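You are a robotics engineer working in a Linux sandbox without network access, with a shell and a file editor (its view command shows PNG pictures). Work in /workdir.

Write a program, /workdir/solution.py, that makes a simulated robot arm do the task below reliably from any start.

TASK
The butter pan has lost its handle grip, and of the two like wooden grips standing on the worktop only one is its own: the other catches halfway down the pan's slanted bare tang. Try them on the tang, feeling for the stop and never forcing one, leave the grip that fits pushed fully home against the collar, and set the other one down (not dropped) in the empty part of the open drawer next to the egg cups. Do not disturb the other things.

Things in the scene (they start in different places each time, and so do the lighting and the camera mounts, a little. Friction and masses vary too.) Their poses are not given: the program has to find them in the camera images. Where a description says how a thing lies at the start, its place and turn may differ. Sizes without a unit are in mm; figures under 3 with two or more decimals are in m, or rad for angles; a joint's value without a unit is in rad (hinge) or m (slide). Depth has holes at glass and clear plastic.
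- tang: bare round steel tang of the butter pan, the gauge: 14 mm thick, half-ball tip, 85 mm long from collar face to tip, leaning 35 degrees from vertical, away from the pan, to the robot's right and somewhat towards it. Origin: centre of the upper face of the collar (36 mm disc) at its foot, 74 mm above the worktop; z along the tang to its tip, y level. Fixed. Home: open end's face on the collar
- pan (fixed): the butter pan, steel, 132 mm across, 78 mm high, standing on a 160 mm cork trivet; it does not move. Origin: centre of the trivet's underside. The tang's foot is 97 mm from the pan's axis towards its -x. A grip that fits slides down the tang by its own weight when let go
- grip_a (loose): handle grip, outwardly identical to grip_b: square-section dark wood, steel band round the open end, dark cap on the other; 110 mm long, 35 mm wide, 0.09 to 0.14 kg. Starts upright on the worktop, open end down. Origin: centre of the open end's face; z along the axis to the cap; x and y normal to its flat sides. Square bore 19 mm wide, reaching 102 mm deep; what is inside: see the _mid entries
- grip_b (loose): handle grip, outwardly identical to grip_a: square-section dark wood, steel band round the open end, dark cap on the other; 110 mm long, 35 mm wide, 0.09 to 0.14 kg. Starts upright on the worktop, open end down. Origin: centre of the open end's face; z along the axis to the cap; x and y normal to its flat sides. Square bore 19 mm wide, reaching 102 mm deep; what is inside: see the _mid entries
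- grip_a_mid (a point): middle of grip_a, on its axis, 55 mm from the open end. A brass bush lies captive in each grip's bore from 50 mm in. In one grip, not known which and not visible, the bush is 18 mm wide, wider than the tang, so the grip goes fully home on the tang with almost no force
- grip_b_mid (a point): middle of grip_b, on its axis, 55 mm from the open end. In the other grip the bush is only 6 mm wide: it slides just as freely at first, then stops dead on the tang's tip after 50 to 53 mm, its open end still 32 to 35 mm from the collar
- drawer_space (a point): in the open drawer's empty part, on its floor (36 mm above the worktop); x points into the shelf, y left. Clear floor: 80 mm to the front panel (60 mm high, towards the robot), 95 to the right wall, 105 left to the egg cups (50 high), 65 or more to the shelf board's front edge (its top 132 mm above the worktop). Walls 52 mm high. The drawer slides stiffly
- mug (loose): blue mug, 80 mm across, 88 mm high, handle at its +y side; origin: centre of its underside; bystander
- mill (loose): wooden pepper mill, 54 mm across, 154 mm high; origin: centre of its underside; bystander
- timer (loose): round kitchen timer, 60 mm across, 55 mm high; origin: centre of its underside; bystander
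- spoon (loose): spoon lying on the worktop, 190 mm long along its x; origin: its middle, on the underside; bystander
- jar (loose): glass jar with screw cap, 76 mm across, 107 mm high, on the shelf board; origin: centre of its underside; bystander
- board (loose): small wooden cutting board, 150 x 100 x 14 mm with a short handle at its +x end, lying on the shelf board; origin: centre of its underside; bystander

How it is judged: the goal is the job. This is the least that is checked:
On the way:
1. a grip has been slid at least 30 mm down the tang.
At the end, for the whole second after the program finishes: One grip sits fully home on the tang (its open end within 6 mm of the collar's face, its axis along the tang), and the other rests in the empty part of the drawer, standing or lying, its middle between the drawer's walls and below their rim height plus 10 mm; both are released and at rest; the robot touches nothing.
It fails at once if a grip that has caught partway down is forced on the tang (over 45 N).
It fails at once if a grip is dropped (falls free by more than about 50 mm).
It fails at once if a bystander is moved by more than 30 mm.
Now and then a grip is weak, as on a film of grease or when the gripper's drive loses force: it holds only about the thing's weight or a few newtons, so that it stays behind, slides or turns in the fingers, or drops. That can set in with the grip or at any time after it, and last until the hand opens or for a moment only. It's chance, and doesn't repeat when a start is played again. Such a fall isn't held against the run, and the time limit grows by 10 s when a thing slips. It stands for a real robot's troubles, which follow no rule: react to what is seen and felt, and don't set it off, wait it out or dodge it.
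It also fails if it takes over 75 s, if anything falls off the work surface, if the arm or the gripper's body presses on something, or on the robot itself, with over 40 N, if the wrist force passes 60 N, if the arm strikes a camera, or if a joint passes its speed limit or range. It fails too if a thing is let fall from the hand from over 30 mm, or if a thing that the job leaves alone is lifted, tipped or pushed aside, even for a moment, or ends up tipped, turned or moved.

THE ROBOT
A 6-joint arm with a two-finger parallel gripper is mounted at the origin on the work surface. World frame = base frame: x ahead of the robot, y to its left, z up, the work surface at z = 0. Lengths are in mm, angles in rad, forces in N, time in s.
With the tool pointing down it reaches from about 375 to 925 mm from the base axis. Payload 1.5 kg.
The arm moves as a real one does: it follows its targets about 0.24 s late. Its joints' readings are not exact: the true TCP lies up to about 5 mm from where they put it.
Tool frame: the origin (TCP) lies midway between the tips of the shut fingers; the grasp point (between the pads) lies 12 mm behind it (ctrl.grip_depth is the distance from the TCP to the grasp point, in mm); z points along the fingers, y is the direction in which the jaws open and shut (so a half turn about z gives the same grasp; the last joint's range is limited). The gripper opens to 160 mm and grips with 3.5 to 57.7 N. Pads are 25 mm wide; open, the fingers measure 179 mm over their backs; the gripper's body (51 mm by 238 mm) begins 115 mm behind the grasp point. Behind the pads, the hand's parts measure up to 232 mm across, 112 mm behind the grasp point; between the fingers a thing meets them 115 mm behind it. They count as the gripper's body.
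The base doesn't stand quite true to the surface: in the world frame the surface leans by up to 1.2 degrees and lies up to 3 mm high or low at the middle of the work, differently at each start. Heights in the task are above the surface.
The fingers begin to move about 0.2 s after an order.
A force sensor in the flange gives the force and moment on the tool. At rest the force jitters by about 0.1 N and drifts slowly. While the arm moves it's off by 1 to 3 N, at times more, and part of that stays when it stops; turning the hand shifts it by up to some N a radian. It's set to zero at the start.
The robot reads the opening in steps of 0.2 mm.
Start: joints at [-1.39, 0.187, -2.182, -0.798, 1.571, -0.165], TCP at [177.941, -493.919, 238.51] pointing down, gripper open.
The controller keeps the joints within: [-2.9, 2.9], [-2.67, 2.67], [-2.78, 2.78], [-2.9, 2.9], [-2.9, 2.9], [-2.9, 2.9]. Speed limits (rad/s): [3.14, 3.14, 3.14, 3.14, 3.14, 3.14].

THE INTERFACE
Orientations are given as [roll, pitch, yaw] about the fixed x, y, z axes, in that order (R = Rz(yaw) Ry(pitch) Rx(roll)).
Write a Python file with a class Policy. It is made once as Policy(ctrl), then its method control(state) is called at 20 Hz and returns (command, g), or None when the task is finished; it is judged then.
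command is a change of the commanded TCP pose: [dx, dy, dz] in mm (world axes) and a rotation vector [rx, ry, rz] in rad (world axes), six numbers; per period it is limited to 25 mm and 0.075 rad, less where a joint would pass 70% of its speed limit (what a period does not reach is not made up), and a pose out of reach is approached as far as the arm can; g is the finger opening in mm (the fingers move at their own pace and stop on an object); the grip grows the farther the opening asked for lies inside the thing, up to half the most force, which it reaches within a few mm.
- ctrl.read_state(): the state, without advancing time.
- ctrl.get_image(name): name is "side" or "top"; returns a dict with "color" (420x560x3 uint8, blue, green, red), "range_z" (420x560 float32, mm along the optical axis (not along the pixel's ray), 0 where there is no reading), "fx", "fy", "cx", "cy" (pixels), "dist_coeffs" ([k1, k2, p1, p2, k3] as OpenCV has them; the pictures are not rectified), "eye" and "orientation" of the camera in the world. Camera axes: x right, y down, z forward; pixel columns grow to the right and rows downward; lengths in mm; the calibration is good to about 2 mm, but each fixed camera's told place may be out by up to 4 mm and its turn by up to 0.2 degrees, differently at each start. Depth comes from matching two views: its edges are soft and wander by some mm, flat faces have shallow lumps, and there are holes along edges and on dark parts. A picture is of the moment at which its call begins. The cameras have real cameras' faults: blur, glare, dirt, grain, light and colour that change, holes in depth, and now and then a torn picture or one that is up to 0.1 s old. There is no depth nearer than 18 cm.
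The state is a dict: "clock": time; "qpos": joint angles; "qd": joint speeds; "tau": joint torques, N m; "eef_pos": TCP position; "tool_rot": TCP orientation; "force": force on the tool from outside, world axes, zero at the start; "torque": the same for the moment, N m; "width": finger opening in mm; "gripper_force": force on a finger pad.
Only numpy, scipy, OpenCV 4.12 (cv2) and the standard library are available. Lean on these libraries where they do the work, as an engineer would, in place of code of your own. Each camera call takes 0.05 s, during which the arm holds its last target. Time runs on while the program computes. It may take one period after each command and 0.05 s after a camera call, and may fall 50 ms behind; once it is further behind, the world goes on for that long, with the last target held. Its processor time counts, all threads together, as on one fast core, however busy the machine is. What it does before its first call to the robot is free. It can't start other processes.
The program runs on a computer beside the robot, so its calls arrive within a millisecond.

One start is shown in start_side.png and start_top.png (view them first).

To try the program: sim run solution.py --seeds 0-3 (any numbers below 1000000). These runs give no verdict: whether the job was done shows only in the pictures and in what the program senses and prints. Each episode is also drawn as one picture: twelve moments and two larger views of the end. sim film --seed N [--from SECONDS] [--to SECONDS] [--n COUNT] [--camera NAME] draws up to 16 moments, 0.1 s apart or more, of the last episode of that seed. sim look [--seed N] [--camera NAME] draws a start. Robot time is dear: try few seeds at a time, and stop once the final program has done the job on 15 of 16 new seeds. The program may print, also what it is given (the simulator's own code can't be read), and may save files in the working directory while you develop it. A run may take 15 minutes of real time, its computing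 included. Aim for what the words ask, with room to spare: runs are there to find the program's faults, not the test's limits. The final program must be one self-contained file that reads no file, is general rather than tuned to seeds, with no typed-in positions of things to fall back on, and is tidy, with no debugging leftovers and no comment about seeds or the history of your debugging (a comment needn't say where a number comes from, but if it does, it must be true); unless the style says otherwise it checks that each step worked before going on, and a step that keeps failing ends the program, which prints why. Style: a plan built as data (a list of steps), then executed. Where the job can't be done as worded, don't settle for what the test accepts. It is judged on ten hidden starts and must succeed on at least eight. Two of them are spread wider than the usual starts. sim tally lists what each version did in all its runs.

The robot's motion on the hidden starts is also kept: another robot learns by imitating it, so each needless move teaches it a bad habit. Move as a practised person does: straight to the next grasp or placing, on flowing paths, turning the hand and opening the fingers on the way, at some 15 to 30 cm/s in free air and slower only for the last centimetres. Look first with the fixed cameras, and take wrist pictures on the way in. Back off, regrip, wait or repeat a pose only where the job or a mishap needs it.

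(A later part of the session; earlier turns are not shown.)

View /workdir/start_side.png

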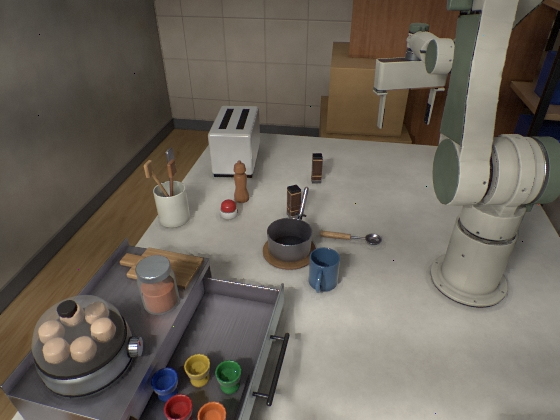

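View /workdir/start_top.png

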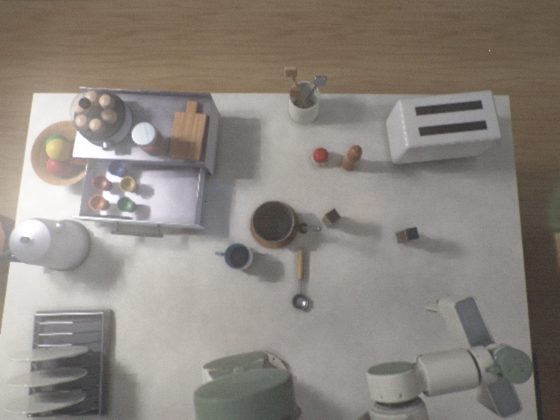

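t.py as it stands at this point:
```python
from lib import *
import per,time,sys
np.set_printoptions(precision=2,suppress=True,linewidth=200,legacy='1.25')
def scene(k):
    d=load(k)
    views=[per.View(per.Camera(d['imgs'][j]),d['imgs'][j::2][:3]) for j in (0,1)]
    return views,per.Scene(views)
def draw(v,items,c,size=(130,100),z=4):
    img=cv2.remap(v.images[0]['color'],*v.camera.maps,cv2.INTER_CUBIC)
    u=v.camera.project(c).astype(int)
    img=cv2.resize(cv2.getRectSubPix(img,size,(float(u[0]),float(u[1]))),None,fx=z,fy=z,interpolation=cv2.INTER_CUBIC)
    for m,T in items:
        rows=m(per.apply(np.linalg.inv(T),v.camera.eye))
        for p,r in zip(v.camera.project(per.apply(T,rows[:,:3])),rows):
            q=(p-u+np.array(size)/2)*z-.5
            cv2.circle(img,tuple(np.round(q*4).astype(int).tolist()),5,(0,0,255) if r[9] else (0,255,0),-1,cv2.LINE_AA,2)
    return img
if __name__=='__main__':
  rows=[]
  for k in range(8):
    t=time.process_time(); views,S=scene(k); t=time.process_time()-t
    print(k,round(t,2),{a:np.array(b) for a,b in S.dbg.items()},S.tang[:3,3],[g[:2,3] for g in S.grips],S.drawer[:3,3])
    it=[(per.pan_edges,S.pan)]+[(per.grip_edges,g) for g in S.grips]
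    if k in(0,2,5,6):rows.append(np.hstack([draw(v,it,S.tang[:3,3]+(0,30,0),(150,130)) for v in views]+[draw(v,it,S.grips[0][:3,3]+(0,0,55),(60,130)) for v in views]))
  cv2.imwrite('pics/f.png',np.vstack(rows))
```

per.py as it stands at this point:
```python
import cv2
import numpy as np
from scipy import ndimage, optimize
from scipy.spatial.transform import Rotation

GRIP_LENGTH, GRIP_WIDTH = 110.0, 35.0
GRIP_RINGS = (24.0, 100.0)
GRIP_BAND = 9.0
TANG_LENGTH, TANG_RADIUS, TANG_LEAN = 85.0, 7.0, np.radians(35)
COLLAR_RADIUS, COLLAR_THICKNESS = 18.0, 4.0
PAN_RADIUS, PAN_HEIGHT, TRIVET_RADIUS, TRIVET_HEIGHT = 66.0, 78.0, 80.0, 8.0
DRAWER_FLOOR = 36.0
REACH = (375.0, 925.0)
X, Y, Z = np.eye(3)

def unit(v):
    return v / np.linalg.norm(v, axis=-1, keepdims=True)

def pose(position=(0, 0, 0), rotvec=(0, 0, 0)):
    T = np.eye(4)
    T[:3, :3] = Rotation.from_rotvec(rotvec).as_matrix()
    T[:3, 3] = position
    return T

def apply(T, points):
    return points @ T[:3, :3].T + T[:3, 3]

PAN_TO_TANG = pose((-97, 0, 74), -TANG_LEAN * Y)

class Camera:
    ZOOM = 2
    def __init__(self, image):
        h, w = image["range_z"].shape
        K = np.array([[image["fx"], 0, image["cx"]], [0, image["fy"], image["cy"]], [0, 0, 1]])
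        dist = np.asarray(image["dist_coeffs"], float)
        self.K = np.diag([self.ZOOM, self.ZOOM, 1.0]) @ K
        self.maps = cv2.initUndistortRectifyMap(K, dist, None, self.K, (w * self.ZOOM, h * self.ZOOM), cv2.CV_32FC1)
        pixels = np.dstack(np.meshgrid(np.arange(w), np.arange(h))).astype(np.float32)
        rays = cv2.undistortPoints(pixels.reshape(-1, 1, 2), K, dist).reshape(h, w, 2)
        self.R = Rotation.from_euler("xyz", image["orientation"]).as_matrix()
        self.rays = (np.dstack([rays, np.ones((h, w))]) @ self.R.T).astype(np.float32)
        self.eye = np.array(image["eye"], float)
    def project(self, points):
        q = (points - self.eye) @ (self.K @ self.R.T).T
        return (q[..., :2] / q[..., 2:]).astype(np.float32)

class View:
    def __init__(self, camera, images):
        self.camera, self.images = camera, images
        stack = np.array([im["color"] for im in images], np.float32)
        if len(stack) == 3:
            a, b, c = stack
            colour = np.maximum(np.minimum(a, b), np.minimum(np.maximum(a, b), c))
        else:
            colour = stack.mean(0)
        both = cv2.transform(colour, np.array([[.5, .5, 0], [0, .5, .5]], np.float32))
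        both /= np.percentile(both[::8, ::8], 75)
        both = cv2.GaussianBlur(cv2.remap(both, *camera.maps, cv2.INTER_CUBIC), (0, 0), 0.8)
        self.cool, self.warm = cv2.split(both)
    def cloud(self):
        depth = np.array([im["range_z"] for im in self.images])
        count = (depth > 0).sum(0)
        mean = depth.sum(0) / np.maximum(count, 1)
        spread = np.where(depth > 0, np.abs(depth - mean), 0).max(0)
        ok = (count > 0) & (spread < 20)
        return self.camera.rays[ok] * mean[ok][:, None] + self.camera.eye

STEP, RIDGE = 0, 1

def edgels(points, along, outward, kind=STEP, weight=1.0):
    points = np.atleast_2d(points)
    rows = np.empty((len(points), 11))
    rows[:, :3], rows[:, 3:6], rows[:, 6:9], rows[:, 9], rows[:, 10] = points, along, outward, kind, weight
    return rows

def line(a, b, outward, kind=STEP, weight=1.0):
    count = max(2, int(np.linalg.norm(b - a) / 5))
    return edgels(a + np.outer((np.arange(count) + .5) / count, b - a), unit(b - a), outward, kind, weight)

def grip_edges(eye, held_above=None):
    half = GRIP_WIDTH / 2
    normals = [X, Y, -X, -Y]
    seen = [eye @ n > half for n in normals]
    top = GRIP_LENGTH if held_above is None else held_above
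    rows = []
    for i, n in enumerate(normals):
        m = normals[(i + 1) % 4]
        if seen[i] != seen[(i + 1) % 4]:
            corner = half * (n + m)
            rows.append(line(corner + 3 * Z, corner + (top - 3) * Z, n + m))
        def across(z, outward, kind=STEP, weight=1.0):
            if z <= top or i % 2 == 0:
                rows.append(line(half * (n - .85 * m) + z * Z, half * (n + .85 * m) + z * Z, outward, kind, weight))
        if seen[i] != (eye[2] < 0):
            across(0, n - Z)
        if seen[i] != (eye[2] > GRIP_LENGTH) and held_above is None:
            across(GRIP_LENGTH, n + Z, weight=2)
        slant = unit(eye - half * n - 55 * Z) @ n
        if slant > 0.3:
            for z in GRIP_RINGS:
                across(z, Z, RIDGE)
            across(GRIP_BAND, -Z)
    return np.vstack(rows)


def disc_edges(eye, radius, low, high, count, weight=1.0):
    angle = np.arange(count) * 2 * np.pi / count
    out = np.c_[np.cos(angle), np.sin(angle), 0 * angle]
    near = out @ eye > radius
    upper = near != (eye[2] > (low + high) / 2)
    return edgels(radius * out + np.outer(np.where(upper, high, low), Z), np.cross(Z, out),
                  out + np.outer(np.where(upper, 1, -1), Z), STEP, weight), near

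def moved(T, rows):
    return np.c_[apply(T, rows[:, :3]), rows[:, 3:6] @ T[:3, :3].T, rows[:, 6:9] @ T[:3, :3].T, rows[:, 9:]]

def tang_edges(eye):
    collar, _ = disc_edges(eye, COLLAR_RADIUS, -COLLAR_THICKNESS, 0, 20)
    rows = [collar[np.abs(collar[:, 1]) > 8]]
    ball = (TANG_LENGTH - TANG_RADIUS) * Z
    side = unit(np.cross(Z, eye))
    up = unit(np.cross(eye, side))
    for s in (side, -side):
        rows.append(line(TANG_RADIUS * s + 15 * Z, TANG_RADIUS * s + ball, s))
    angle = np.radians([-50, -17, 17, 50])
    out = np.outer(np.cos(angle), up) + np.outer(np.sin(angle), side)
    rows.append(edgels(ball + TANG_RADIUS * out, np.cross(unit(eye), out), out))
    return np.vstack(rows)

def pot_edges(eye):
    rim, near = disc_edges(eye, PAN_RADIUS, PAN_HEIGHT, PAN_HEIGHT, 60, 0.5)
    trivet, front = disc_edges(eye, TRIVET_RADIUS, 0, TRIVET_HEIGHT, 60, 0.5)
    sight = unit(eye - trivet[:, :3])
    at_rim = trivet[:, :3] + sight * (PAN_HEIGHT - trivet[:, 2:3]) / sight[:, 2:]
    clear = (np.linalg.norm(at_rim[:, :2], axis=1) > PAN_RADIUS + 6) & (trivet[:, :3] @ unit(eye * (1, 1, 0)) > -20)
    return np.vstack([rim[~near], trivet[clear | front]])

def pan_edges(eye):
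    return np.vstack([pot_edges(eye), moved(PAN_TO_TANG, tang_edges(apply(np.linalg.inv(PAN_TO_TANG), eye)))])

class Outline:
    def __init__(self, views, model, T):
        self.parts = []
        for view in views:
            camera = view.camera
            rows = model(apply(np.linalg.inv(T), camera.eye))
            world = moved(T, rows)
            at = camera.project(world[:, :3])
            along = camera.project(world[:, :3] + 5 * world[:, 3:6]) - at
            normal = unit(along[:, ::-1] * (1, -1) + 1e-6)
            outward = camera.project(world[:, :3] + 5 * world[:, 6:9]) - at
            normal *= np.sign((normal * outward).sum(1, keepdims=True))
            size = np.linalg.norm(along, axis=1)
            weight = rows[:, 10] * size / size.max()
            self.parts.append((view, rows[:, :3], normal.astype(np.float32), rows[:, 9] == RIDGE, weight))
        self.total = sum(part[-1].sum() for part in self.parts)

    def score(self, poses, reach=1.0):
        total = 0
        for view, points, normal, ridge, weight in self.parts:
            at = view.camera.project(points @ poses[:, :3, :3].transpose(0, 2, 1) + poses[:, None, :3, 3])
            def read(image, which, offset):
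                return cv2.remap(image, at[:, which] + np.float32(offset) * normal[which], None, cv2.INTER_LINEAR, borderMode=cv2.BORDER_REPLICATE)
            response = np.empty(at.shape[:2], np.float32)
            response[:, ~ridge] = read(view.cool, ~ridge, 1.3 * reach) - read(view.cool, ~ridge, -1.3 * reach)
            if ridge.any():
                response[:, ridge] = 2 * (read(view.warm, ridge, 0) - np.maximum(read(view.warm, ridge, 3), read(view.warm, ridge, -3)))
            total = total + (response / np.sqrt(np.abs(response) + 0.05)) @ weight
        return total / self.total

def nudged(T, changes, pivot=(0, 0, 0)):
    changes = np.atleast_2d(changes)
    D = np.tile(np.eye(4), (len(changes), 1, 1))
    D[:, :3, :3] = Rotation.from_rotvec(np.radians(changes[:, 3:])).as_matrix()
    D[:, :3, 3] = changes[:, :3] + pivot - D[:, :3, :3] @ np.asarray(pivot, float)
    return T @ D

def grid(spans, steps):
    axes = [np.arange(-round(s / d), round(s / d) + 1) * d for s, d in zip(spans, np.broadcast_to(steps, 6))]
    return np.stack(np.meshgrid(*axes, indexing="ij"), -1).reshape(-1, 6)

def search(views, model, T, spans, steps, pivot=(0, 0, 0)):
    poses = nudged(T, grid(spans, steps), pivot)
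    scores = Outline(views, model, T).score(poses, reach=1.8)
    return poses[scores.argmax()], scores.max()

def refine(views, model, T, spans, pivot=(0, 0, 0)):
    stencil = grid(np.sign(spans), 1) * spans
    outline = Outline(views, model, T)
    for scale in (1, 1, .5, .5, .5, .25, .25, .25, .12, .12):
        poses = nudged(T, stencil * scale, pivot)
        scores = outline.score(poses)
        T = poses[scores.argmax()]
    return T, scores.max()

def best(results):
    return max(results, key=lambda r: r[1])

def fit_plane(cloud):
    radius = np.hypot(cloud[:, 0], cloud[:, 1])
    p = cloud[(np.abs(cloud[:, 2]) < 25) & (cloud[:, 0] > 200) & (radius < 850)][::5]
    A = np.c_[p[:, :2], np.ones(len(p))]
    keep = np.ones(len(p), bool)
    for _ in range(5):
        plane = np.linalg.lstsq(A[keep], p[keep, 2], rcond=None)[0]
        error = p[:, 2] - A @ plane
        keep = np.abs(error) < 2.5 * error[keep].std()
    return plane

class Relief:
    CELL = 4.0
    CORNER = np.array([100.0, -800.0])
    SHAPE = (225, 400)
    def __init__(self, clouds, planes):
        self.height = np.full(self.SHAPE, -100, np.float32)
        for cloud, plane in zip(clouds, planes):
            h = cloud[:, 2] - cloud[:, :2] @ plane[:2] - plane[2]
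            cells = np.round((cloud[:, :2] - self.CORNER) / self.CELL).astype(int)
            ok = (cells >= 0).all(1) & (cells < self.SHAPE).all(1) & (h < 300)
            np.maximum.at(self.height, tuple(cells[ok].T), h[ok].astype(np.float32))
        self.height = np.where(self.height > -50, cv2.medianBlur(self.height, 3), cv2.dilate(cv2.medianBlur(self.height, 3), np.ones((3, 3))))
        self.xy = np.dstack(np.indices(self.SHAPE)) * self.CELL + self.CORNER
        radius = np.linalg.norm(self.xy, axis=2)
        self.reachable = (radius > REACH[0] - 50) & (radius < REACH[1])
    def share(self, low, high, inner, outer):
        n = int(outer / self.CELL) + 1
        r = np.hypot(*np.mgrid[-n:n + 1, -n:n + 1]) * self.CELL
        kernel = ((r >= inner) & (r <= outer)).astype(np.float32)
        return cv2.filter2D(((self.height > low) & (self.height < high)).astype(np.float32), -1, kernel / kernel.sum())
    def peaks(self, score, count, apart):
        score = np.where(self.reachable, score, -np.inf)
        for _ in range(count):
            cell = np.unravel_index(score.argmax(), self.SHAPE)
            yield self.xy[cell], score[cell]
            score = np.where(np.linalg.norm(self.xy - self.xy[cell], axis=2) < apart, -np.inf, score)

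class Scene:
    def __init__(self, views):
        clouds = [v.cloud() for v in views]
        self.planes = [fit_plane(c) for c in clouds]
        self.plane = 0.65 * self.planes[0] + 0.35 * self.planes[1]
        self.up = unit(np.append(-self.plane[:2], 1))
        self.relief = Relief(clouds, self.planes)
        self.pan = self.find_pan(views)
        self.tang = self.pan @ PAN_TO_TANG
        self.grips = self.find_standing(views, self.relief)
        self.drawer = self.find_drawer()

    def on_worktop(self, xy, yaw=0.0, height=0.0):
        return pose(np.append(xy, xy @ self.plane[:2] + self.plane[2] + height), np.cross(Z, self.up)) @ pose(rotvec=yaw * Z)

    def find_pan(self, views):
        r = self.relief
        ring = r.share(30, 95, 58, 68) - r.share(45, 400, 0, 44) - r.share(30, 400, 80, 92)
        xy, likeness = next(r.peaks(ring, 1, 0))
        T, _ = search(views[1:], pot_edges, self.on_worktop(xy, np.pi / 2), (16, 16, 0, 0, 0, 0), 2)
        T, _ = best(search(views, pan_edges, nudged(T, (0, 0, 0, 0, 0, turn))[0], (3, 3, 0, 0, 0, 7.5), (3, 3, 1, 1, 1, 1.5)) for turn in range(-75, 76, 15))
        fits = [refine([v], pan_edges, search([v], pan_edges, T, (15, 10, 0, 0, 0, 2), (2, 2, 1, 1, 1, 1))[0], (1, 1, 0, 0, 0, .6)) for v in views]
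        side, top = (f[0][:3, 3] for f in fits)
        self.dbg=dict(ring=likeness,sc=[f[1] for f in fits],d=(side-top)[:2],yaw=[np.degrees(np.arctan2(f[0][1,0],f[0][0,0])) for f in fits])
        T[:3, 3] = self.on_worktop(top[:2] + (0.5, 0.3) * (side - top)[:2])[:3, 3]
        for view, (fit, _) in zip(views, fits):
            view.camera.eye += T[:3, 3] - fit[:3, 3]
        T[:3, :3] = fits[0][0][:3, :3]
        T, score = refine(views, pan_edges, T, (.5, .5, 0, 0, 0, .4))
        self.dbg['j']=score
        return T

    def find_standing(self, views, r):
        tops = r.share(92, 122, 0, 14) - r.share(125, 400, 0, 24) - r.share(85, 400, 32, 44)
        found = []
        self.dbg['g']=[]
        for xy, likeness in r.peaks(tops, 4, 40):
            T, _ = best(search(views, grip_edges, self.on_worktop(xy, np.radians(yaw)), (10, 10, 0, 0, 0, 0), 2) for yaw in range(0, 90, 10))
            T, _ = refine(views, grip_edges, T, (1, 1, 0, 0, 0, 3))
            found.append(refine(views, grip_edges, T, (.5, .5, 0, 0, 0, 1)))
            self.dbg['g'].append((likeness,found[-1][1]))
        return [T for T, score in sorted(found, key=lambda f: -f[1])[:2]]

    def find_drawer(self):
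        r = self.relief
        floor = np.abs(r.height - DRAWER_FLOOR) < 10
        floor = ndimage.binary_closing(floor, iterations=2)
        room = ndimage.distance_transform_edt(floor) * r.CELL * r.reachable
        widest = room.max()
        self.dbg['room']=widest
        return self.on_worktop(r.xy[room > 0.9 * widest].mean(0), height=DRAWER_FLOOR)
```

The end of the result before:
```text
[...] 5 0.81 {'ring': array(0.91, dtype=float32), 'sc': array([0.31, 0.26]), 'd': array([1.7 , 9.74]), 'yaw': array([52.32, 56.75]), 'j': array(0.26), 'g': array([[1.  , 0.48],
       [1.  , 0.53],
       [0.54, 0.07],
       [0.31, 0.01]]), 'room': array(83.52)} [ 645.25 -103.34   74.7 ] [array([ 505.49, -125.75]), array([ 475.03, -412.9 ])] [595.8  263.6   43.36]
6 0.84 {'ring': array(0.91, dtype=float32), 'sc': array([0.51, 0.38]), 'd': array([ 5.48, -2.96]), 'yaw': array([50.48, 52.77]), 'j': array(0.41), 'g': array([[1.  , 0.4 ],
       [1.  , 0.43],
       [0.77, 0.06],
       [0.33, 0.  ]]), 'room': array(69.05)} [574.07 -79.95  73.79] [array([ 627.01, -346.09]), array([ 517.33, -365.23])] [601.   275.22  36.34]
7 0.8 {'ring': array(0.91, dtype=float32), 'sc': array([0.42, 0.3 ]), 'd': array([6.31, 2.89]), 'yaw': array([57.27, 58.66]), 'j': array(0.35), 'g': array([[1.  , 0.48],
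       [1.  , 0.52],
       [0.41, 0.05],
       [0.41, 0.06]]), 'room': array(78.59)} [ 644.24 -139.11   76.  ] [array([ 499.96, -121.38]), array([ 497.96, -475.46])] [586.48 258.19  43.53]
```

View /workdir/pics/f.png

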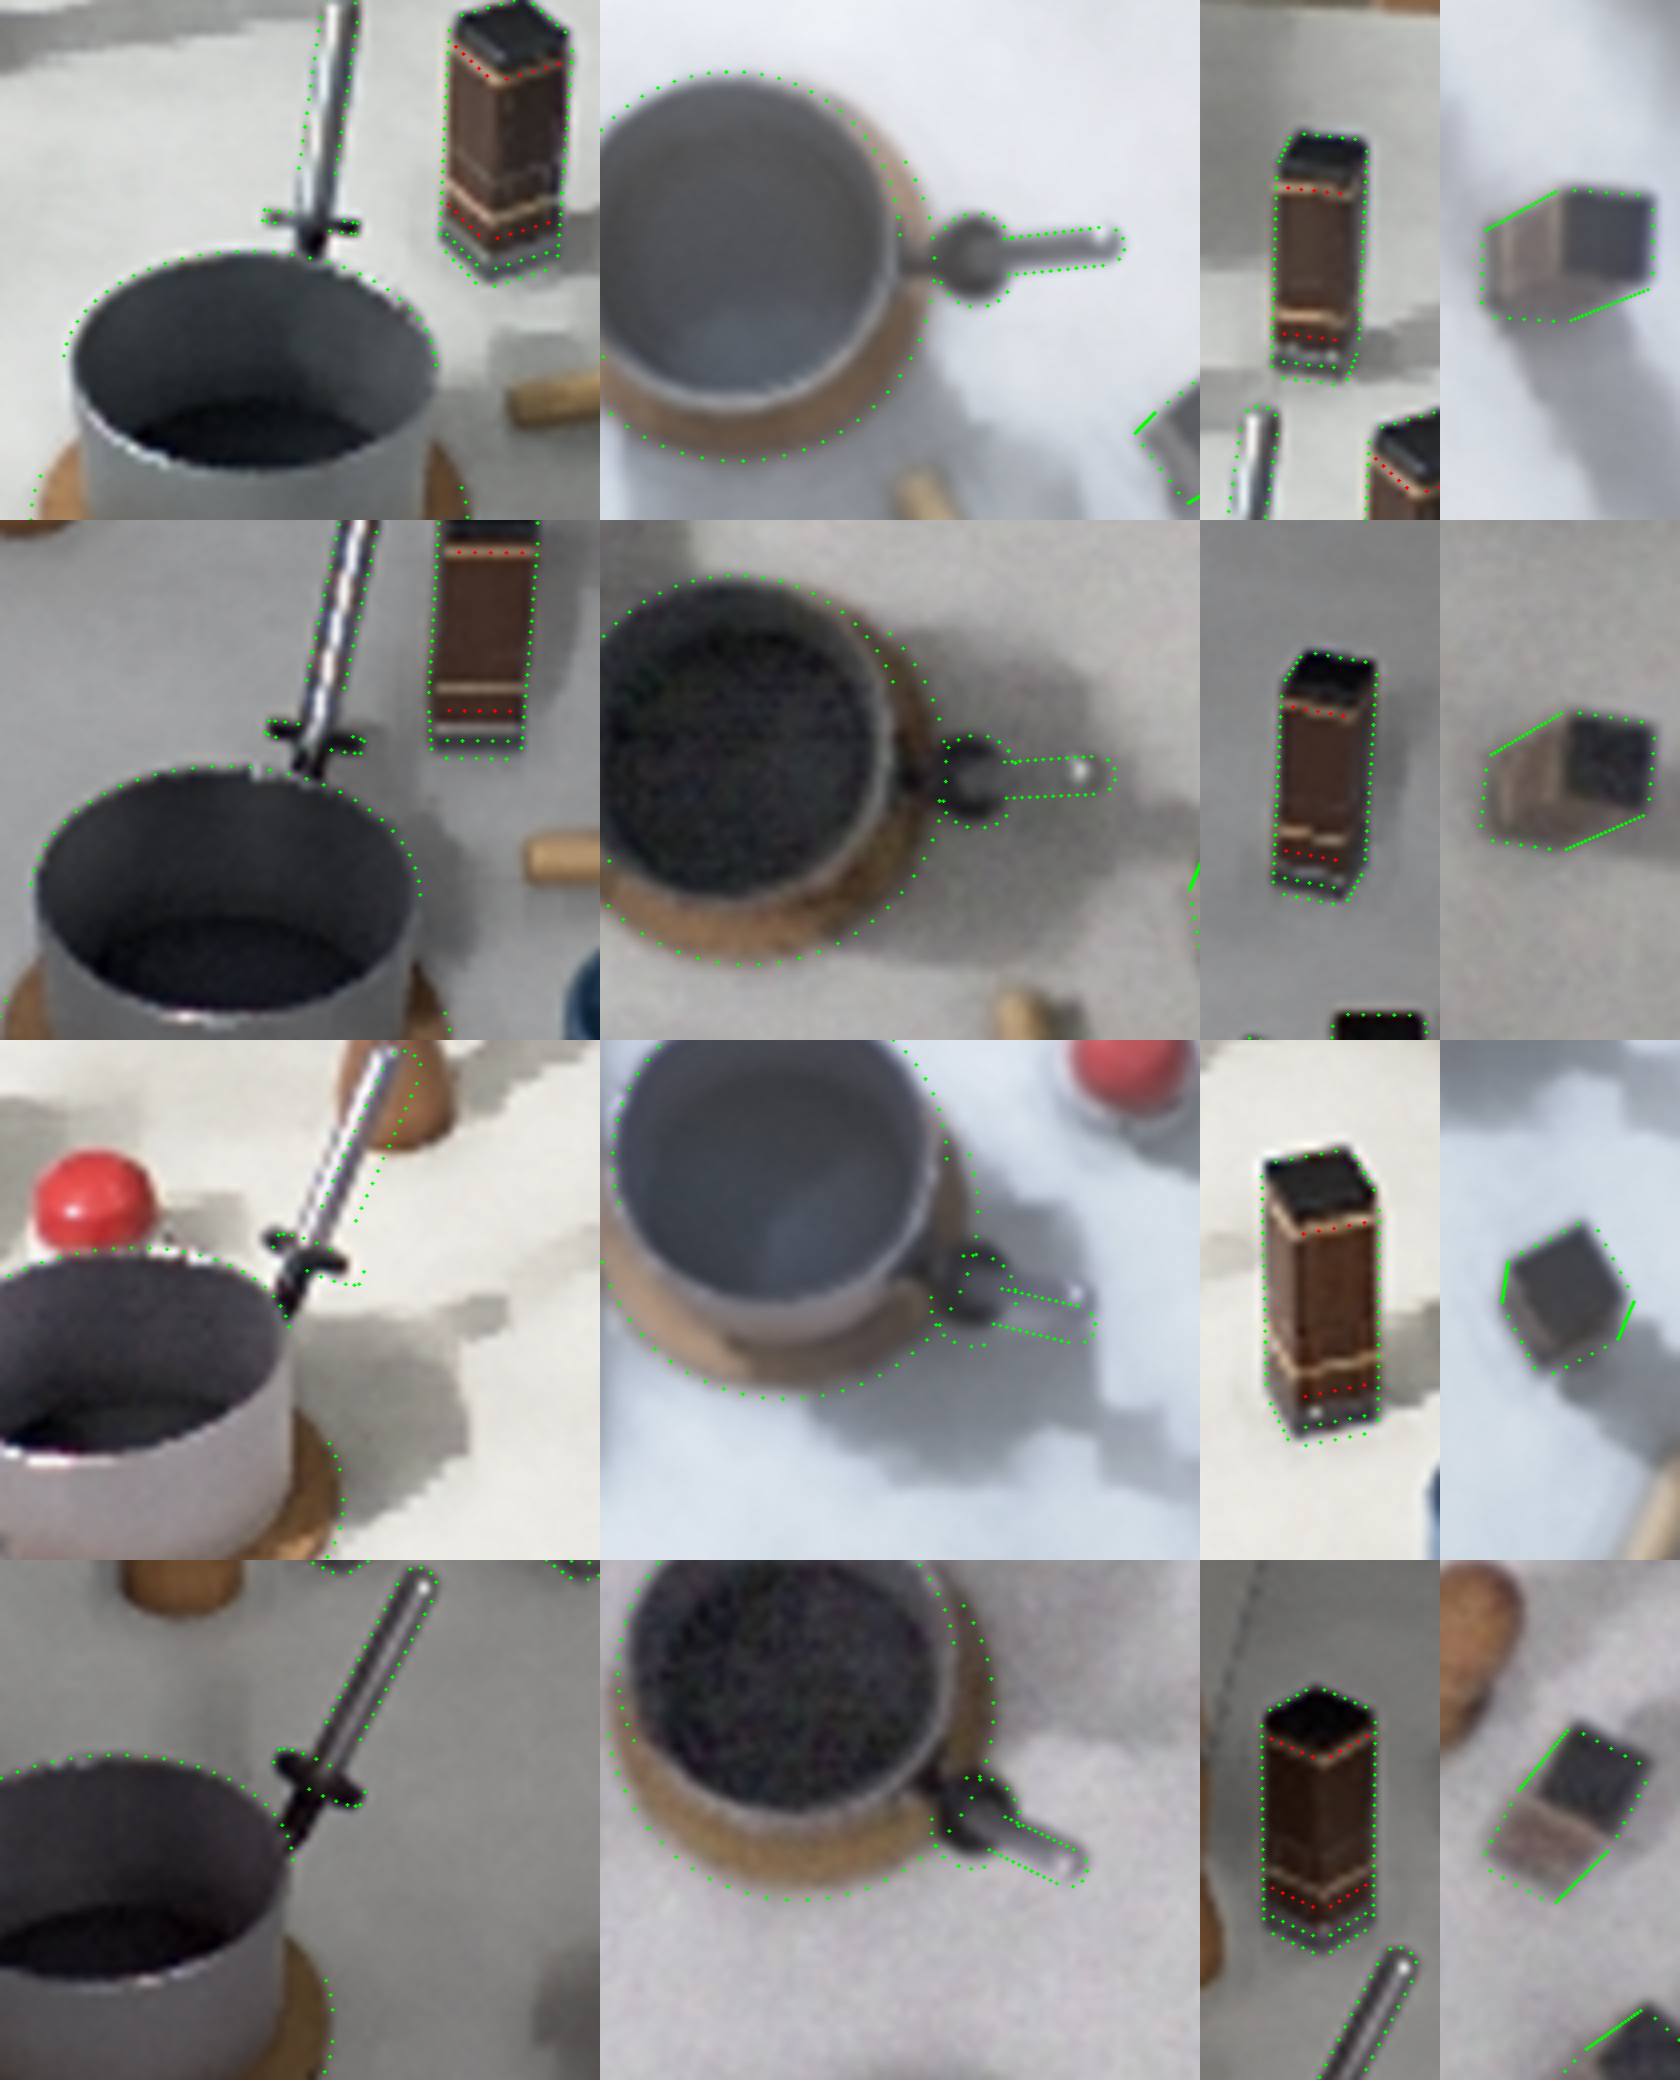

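```bash
cd /workdir; python3 - <<'E'
s=open('per.py').read()
s=s.replace("""        both = cv2.GaussianBlur(cv2.remap(both, *camera.maps, cv2.INTER_CUBIC), (0, 0), 0.8)
        self.cool, self.warm = cv2.split(both)
""","""        cool, warm = cv2.split(cv2.remap(both, *camera.maps, cv2.INTER_CUBIC))
        cool = cv2.morphologyEx(cool, cv2.MORPH_OPEN, cv2.getStructuringElement(cv2.MORPH_ELLIPSE, (9, 9)))
        self.cool, self.warm = (cv2.GaussianBlur(c, (0, 0), 0.8) for c in (cool, warm))
""")
s=s.replace("GRIP_RINGS = (24.0, 100.0)","GRIP_RINGS = (33.0, 100.0)\nBLOOM=0.8")
s=s.replace("            across(GRIP_BAND, -Z)\n","")
s=s.replace("rows[:, :3], rows[:, 3:6]","if kind==STEP: points = points - BLOOM * unit(np.asarray(outward))*np.linalg.norm(outward,axis=-1,keepdims=True)\n    rows[:, :3], rows[:, 3:6]")
s=s.replace("""-COLLAR_THICKNESS, 0, 20)
    rows = [collar[np.abs(collar[:, 1]) > 8]]
    ball = (TANG_LENGTH - TANG_RADIUS) * Z
    side = unit(np.cross(Z, eye))
""","""-COLLAR_THICKNESS, 0, 24, 2)
    ball = (TANG_LENGTH - TANG_RADIUS) * Z
    side = unit(np.cross(Z, eye))
    rows = [collar[np.abs(collar[:, :3] @ side) > 8]]
""")
open('per.py','w').write(s)
E
cat > cal.py <<'E'
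from t import *
SS=[scene(k) for k in range(8)]
for v,S in SS: print({a:np.array(b) for a,b in S.dbg.items() if a!='g'})
def sc(kind):
    r=[]
    for vs,S in SS:
        if kind=='g': r.append([np.mean([per.refine([v],per.grip_edges,g,(.5,.5,0,0,0,1))[1] for g in S.grips]) for v in vs])
        else: r.append([per.refine([v],per.pan_edges,S.pan,(.7,.7,0,0,0,.4))[1] for v in vs])
    return (np.mean(r,0)*100).round(1)
for name,kind,vals in [('BLOOM','g',[0,.4,.8,1.2,1.6]),('BLOOM','p',[0,.4,.8,1.2,1.6]),('GRIP_RINGS','g',[(a,100) for a in (30,31,32,33,34,35)]+[(33,a) for a in (97,98,99,101,102)]),('PAN_RADIUS','p',[64,65,66,67]),('PAN_HEIGHT','p',[74,76,78,80,82]),('TRIVET_RADIUS','p',[78,79,80,81]),('TRIVET_HEIGHT','p',[4,6,8,10,12]),('COLLAR_THICKNESS','p',[3,4,5,6,8]),('COLLAR_RADIUS','p',[16,17,18,19]),('TANG_RADIUS','p',[6,7,8]),('TANG_LENGTH','p',[83,84,85,86,87])]:
    o=getattr(per,name)
    for v in vals: setattr(per,name,v); print(name,v,sc(kind))
    setattr(per,name,o)
E
OMP_NUM_THREADS=1 python3 cal.py
```

```text
{'ring': array(0.88, dtype=float32), 'sc': array([0.47, 0.43]), 'd': array([ 4.59, -3.25]), 'yaw': array([84.27, 85.55]), 'j': array(0.44), 'room': array(72.)}
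{'ring': array(0.89, dtype=float32), 'sc': array([0.5 , 0.28]), 'd': array([0.38, 2.95]), 'yaw': array([59.31, 59.86]), 'j': array(0.38), 'room': array(87.36)}
{'ring': array(0.84, dtype=float32), 'sc': array([0.5 , 0.27]), 'd': array([3.53, 6.63]), 'yaw': array([81.88, 83.18]), 'j': array(0.37), 'room': array(84.1)}
{'ring': array(0.91, dtype=float32), 'sc': array([0.48, 0.22]), 'd': array([-5.1 ,  6.76]), 'yaw': array([80.9 , 80.97]), 'j': array(0.34), 'room': array(69.86)}
{'ring': array(0.9, dtype=float32), 'sc': array([0.51, 0.32]), 'd': array([4.55, 5.28]), 'yaw': array([84.98, 85.27]), 'j': array(0.41), 'room': array(75.89)}
{'ring': array(0.91, dtype=float32), 'sc': array([0.37, 0.27]), 'd': array([2.06, 7.24]), 'yaw': array([56.42, 56.35]), 'j': array(0.32), 'room': array(83.52)}
{'ring': array(0.91, dtype=float32), 'sc': array([0.53, 0.41]), 'd': array([ 4.1 , -0.88]), 'yaw': array([50.62, 51.63]), 'j': array(0.46), 'room': array(69.05)}
{'ring': array(0.91, dtype=float32), 'sc': array([0.43, 0.34]), 'd': array([5.25, 5.09]), 'yaw': array([56.77, 57.92]), 'j': array(0.38), 'room': array(78.59)}
BLOOM 0 [62.5 42.6]
BLOOM 0.4 [63.2 42.8]
BLOOM 0.8 [63.1 42.6]
BLOOM 1.2 [62.1 42.1]
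BLOOM 1.6 [60.1 41.4]
BLOOM 0 [48.  30.2]
BLOOM 0.4 [48.3 31.1]
BLOOM 0.8 [47.4 31.7]
BLOOM 1.2 [45.4 32.1]
BLOOM 1.6 [42.3 32. ]
GRIP_RINGS (30, 100) [59.4 42.5]
GRIP_RINGS (31, 100) [61.4 42.6]
GRIP_RINGS (32, 100) [62.5 42.6]
GRIP_RINGS (33, 100) [63.1 42.6]
GRIP_RINGS (34, 100) [63.1 42.6]
GRIP_RINGS (35, 100) [62.5 42.6]
GRIP_RINGS (33, 97) [63.  42.6]
GRIP_RINGS (33, 98) [63.8 42.6]
GRIP_RINGS (33, 99) [63.7 42.6]
GRIP_RINGS (33, 101) [61.8 42.6]
GRIP_RINGS (33, 102) [59.7 42.6]
PAN_RADIUS 64 [46.9 32.4]
PAN_RADIUS 65 [47.3 32.2]
PAN_RADIUS 66 [47.4 31.7]
PAN_RADIUS 67 [47.1 31.2]
PAN_HEIGHT 74 [45.4 31.9]
PAN_HEIGHT 76 [46.9 31.8]
PAN_HEIGHT 78 [47.4 31.7]
PAN_HEIGHT 80 [46.8 31.6]
PAN_HEIGHT 82 [45.2 31.4]
TRIVET_RADIUS 78 [46.9 31.2]
TRIVET_RADIUS 79 [47.4 31.5]
TRIVET_RADIUS 80 [47.4 31.7]
TRIVET_RADIUS 81 [47.  31.8]
TRIVET_HEIGHT 4 [47.3 31.7]
TRIVET_HEIGHT 6 [47.4 31.7]
TRIVET_HEIGHT 8 [47.4 31.7]
TRIVET_HEIGHT 10 [47.4 31.8]
TRIVET_HEIGHT 12 [47.4 31.8]
COLLAR_THICKNESS 3 [45.7 31.8]
COLLAR_THICKNESS 4 [47.4 31.7]
COLLAR_THICKNESS 5 [48.4 31.6]
COLLAR_THICKNESS 6 [48.7 31.5]
COLLAR_THICKNESS 8 [47.9 31.1]
COLLAR_RADIUS 16 [46.5 31.8]
COLLAR_RADIUS 17 [47.1 32.1]
COLLAR_RADIUS 18 [47.4 31.7]
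COLLAR_RADIUS 19 [47.4 30.8]
TANG_RADIUS 6 [45.2 31.4]
TANG_RADIUS 7 [47.4 31.7]
TANG_RADIUS 8 [48.2 31.8]
TANG_LENGTH 83 [47.1 31.7]
TANG_LENGTH 84 [47.3 31.7]
TANG_LENGTH 85 [47.4 31.7]
TANG_LENGTH 86 [47.5 31.7]
TANG_LENGTH 87 [47.4 31.5]
```

```bash
cd /workdir; python3 - <<'E'
s=open('per.py').read()
s=s.replace("(33.0, 100.0)\nBLOOM=0.8","(33.5, 98.5)\nBLOOM=0.6").replace("18.0, 4.0","18.0, 6.0")
s=s.replace("""        self.dbg['j']=score
""","""        self.dbg['j']=score
        tang = T @ PAN_TO_TANG
        self.dbg['t']=[]
        for view in views:
            facing = pose(tang[:3, 3])
            facing[:3, :3] = view.camera.R
            inner = np.linalg.inv(facing) @ tang
            fit, _ = refine([view], lambda eye: moved(inner, tang_edges(apply(np.linalg.inv(inner), eye))), facing, (.5, .5, 0, 0, 0, 0))
            view.camera.eye += facing[:3, 3] - fit[:3, 3]
            self.dbg['t'].append((np.linalg.inv(facing)@fit)[:2,3])
""")
open('per.py','w').write(s)
E
OMP_NUM_THREADS=1 python3 t.py | grep -A1 "'t'" | grep -v -- "^--" | sed 's/.*.t.: //; s/.g.:.*//'
cat > mot.py <<'E'

PERIOD = 0.05
def inv(T): return np.linalg.inv(T)
def turn_between(A, B):
    return Rotation.from_matrix(B[:3, :3] @ A[:3, :3].T).as_rotvec()
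def trajectory(start, legs, blend=7):
    poses = [start] + [T for T, _ in legs]
    times = [0.0]
    for A, (B, speed) in zip(poses, legs):
        times.append(times[-1] + max(np.linalg.norm(B[:3, 3] - A[:3, 3]) / speed, np.linalg.norm(turn_between(A, B)) / 1.0, 1e-3))
    t = np.minimum(np.arange(1, int(times[-1] / PERIOD) + 2) * PERIOD, times[-1])
    P = np.array(poses)
    from scipy.spatial.transform import Slerp
    turns = (Slerp(times, Rotation.from_matrix(P[:, :3, :3]))(t) * Rotation.from_matrix(start[:3, :3]).inv()).as_rotvec()
    rows = np.c_[np.array([np.interp(t, times, P[:, i, 3] - start[i, 3]) for i in range(3)]).T, turns]
    rows = np.vstack([np.zeros((blend - 1, 6)), rows, np.tile(rows[-1], (blend - 1, 1))])
    window = np.hanning(blend + 2)[1:-1]
    rows = np.array([np.convolve(c, window / window.sum(), "valid") for c in rows.T]).T
    out = np.tile(np.eye(4), (len(rows), 1, 1))
    out[:, :3, :3] = Rotation.from_rotvec(rows[:, 3:]).as_matrix() @ start[:3, :3]
    out[:, :3, 3] = rows[:, :3] + start[:3, 3]
    return out
import pickle, os
class Policy:
    def __init__(s, ctrl):
        s.c = ctrl; s.gen = s.run(); s.g = 160; s.log = []; s.pics = []; s.tag=''
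    def tool(s):
        T = pose(s.st['eef_pos']); T[:3, :3] = Rotation.from_euler('xyz', s.st['tool_rot']).as_matrix(); return T
    def control(s, st):
        s.st = st
        if not s.log: s.cmd = s.tool()
        s.log.append((dict(st), s.cmd.copy(), s.tag))
        try: T = next(s.gen)
        except StopIteration:
            pickle.dump(dict(log=s.log, pics=s.pics), open(f'data/e{int(s.S.tang[0,3])}.pkl', 'wb')); return None
        d = np.r_[T[:3, 3] - s.cmd[:3, 3], turn_between(s.cmd, T)]; s.cmd = T
        return d, s.g
    def glide(s, legs, F=np.eye(4), stop=None):
        for T in trajectory(s.cmd @ F, legs):
            if stop and stop(): return True
            yield T @ inv(F)
    def wait(s, t):
        for _ in range(round(t / PERIOD)): yield s.cmd
    def snap(s, n=1):
        ims = [[s.c.get_image(c) for _ in range(n)] for c in ('side', 'top')]
        s.pics.append((s.tag, ims, s.tool(), getattr(s,'held',None))); return ims
    def run(s):
        ims = s.snap(3); cams = [Camera(i[0]) for i in ims]
        S = s.S = Scene([View(c, i) for c, i in zip(cams, ims)])
        print(s.c.read_state()['clock'])
        yield from s.wait(.3)
        G = min(S.grips, key=lambda g: np.linalg.norm(g[:3, 3] - S.tang[:3, 3]))
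        grasp = pose((0, 0, 63.5), np.pi * X); s.held = F = inv(grasp)
        G = min((G @ pose(rotvec=k * np.pi / 2 * Z) for k in range(4)), key=lambda g: np.linalg.norm(turn_between(s.cmd, g @ grasp)))
        s.g = 62; s.tag='reach'
        yield from s.glide([(G @ pose((0, 0, 110)), 250), (G @ pose((0, 0, 20)), 200), (G, 80)], F)
        yield from s.wait(.8); s.snap(); s.g = 25; s.tag='close'
        yield from s.wait(1.0)
        H = min((S.tang @ pose(rotvec=k * np.pi * Z) for k in range(2)), key=lambda g: np.linalg.norm(turn_between(G, g)))
        s.tag='carry'
        yield from s.glide([(G @ pose((0, 0, 170)), 250), (H @ pose((0, 0, 130)), 250), (H @ pose((0, 0, 103)), 120)], F)
        s.tag='hover'
        yield from s.wait(.8)
        ims = s.snap(3); views = [View(c, i) for c, i in zip(cams, ims)]
        m = lambda eye: grip_edges(eye, 60)
        T0 = s.tool() @ F
        T, _ = search(views, m, T0, (10, 10, 10, 0, 0, 0), 2)
        T, sc = refine(views, m, T, (1, 1, 1, 0, 0, 0))
        print('seen', (inv(T0) @ T)[:3, 3], sc, 'cmd-meas', (inv(s.cmd @ F) @ T0)[:3, 3])
        F = inv(s.cmd) @ T; s.F = F
        s.pics.append(('F', F, H, S.tang))
        yield from s.wait(.2)
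        f0 = s.st['force'].copy(); s.tag='in'
        yield from s.glide([(H @ pose((0, 0, 90)), 60), (H @ pose((0, 0, 50)), 25)], F, lambda: np.linalg.norm(s.st['force'] - f0) > 6)
        yield from s.wait(.6)
        s.tag='wig'
        C = s.cmd @ F
        if (inv(H) @ C)[2, 3] < 55:
          for d in (X, -X, Y, -Y):
            f1 = s.st['force'].copy()
            yield from s.glide([(C @ pose(7 * d), 5)], F, lambda: np.linalg.norm(s.st['force'] - f1) > 4)
            yield from s.wait(.3)
            yield from s.glide([(C, 20)], F)
            yield from s.wait(.4)
          s.tag='push'
          f0 = s.st['force'].copy()
          yield from s.glide([(H @ pose((0, 0, -5)), 15)], F, lambda: np.linalg.norm(s.st['force'] - f0) > 6)
          yield from s.wait(.8); s.snap()
        s.tag='out'
        yield from s.glide([(H @ pose((0, 0, 110)), 100)], F)
        yield from s.wait(.8); s.snap()
E
cat per.py mot.py > exp.py; sim run exp.py --seeds 0-2
```

```text
array([[ 0.75, -0.06],
       [ 0.25, -1.31]]), 
array([[ 0.31, -0.37],
       [-0.25, -0.5 ]]), 
array([[ 0.44,  0.  ],
       [-0.38, -1.75]]), 
array([[ 0.18,  0.  ],
       [ 0.5 , -0.37]]), 
array([[ 0.12, -0.01],
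       [-0.  , -0.25]]), 
array([[-0.12, -0.12],
       [-0.75, -0.19]]), 
array([[ 0.56,  0.19],
       [ 0.  , -0.88]]), 
array([[ 0.31,  0.19],
       [-0.25, -0.68]]), 
seed 0: ran (28.65 s, 0.7 s of it while the program computed)
  peaks (forces smoothed over 0.04 s; joint_speed as a share of its limit): {'wrist_N': 19.84, 'joint_speed': 0.38}
  printed:
    0.9167
    seen [ -2.    -0.5  -10.75] 0.4267566910672206 cmd-meas [0.05722665 0.56522917 4.53894195]
seed 1: ran (13.08 s, 0.53 s of it while the program computed)
  peaks (forces smoothed over 0.04 s; joint_speed as a share of its limit): {'wrist_N': 7.17, 'joint_speed': 0.35}
  printed:
    0.7417
    seen [-13.25  -5.75   0.63] 0.29932965319536003 cmd-meas [1.90264092 1.47454278 9.63524525]
seed 2: ran (28.09 s, 0.79 s of it while the program computed)
  peaks (forces smoothed over 0.04 s; joint_speed as a share of its limit): {'wrist_N': 27.53, 'joint_speed': 0.33}
  printed:
    0.9
    seen [ -6.13   4.5  -11.38] 0.367826716598562 cmd-meas [1.7773347  1.74404789 9.62235119]
seed 0 drawn, picture: /workdir/pics/film_11_0.png
seed 1 drawn, picture: /workdir/pics/film_11_1.png
seed 2 drawn, picture: /workdir/pics/film_11_2.png
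3 run
```

View /workdir/pics/film_11_0.png

```bash
cd /workdir; ls data; cat > t2.py <<'E'
from t import *
import glob
rows=[]
for f in sorted(glob.glob('data/e*.pkl')):
    d=pickle.load(open(f,'rb')); P=d['pics']
    cams=[per.Camera(i[0]) for i in P[0][1]]
    S=per.Scene([per.View(c,i) for c,i in zip(cams,P[0][1])])
    row=[]
    for p in (P[1],P[2]):
      vs=[per.View(c,i) for c,i in zip(cams,p[1])]
      T=p[2]@p[3]
      row+=[draw(v,[(per.pan_edges,S.pan),(lambda e:per.grip_edges(e,60),T)],per.apply(T,np.array([0,0,50.])),(110,150)) for v in vs]
    rows.append(np.hstack(row))
cv2.imwrite('pics/f.png',np.vstack(rows))
E
python3 t2.py
```

View /workdir/pics/f.png

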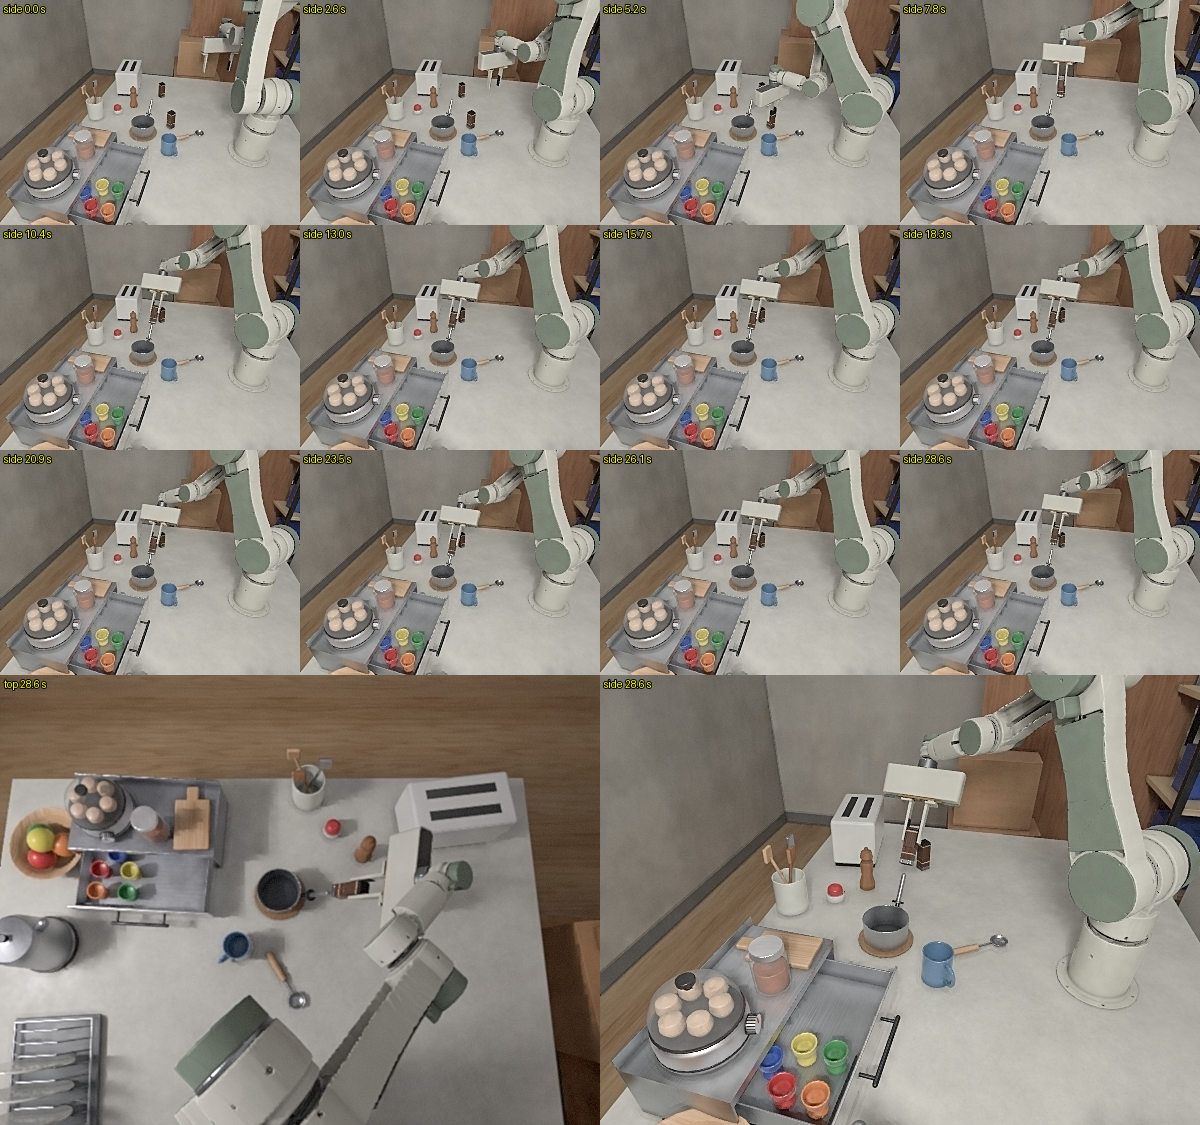

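```text
c0.pkl
c1.pkl
c2.pkl
c3.pkl
c4.pkl
c5.pkl
c6.pkl
c7.pkl
e472.pkl
e501.pkl
e557.pkl
```

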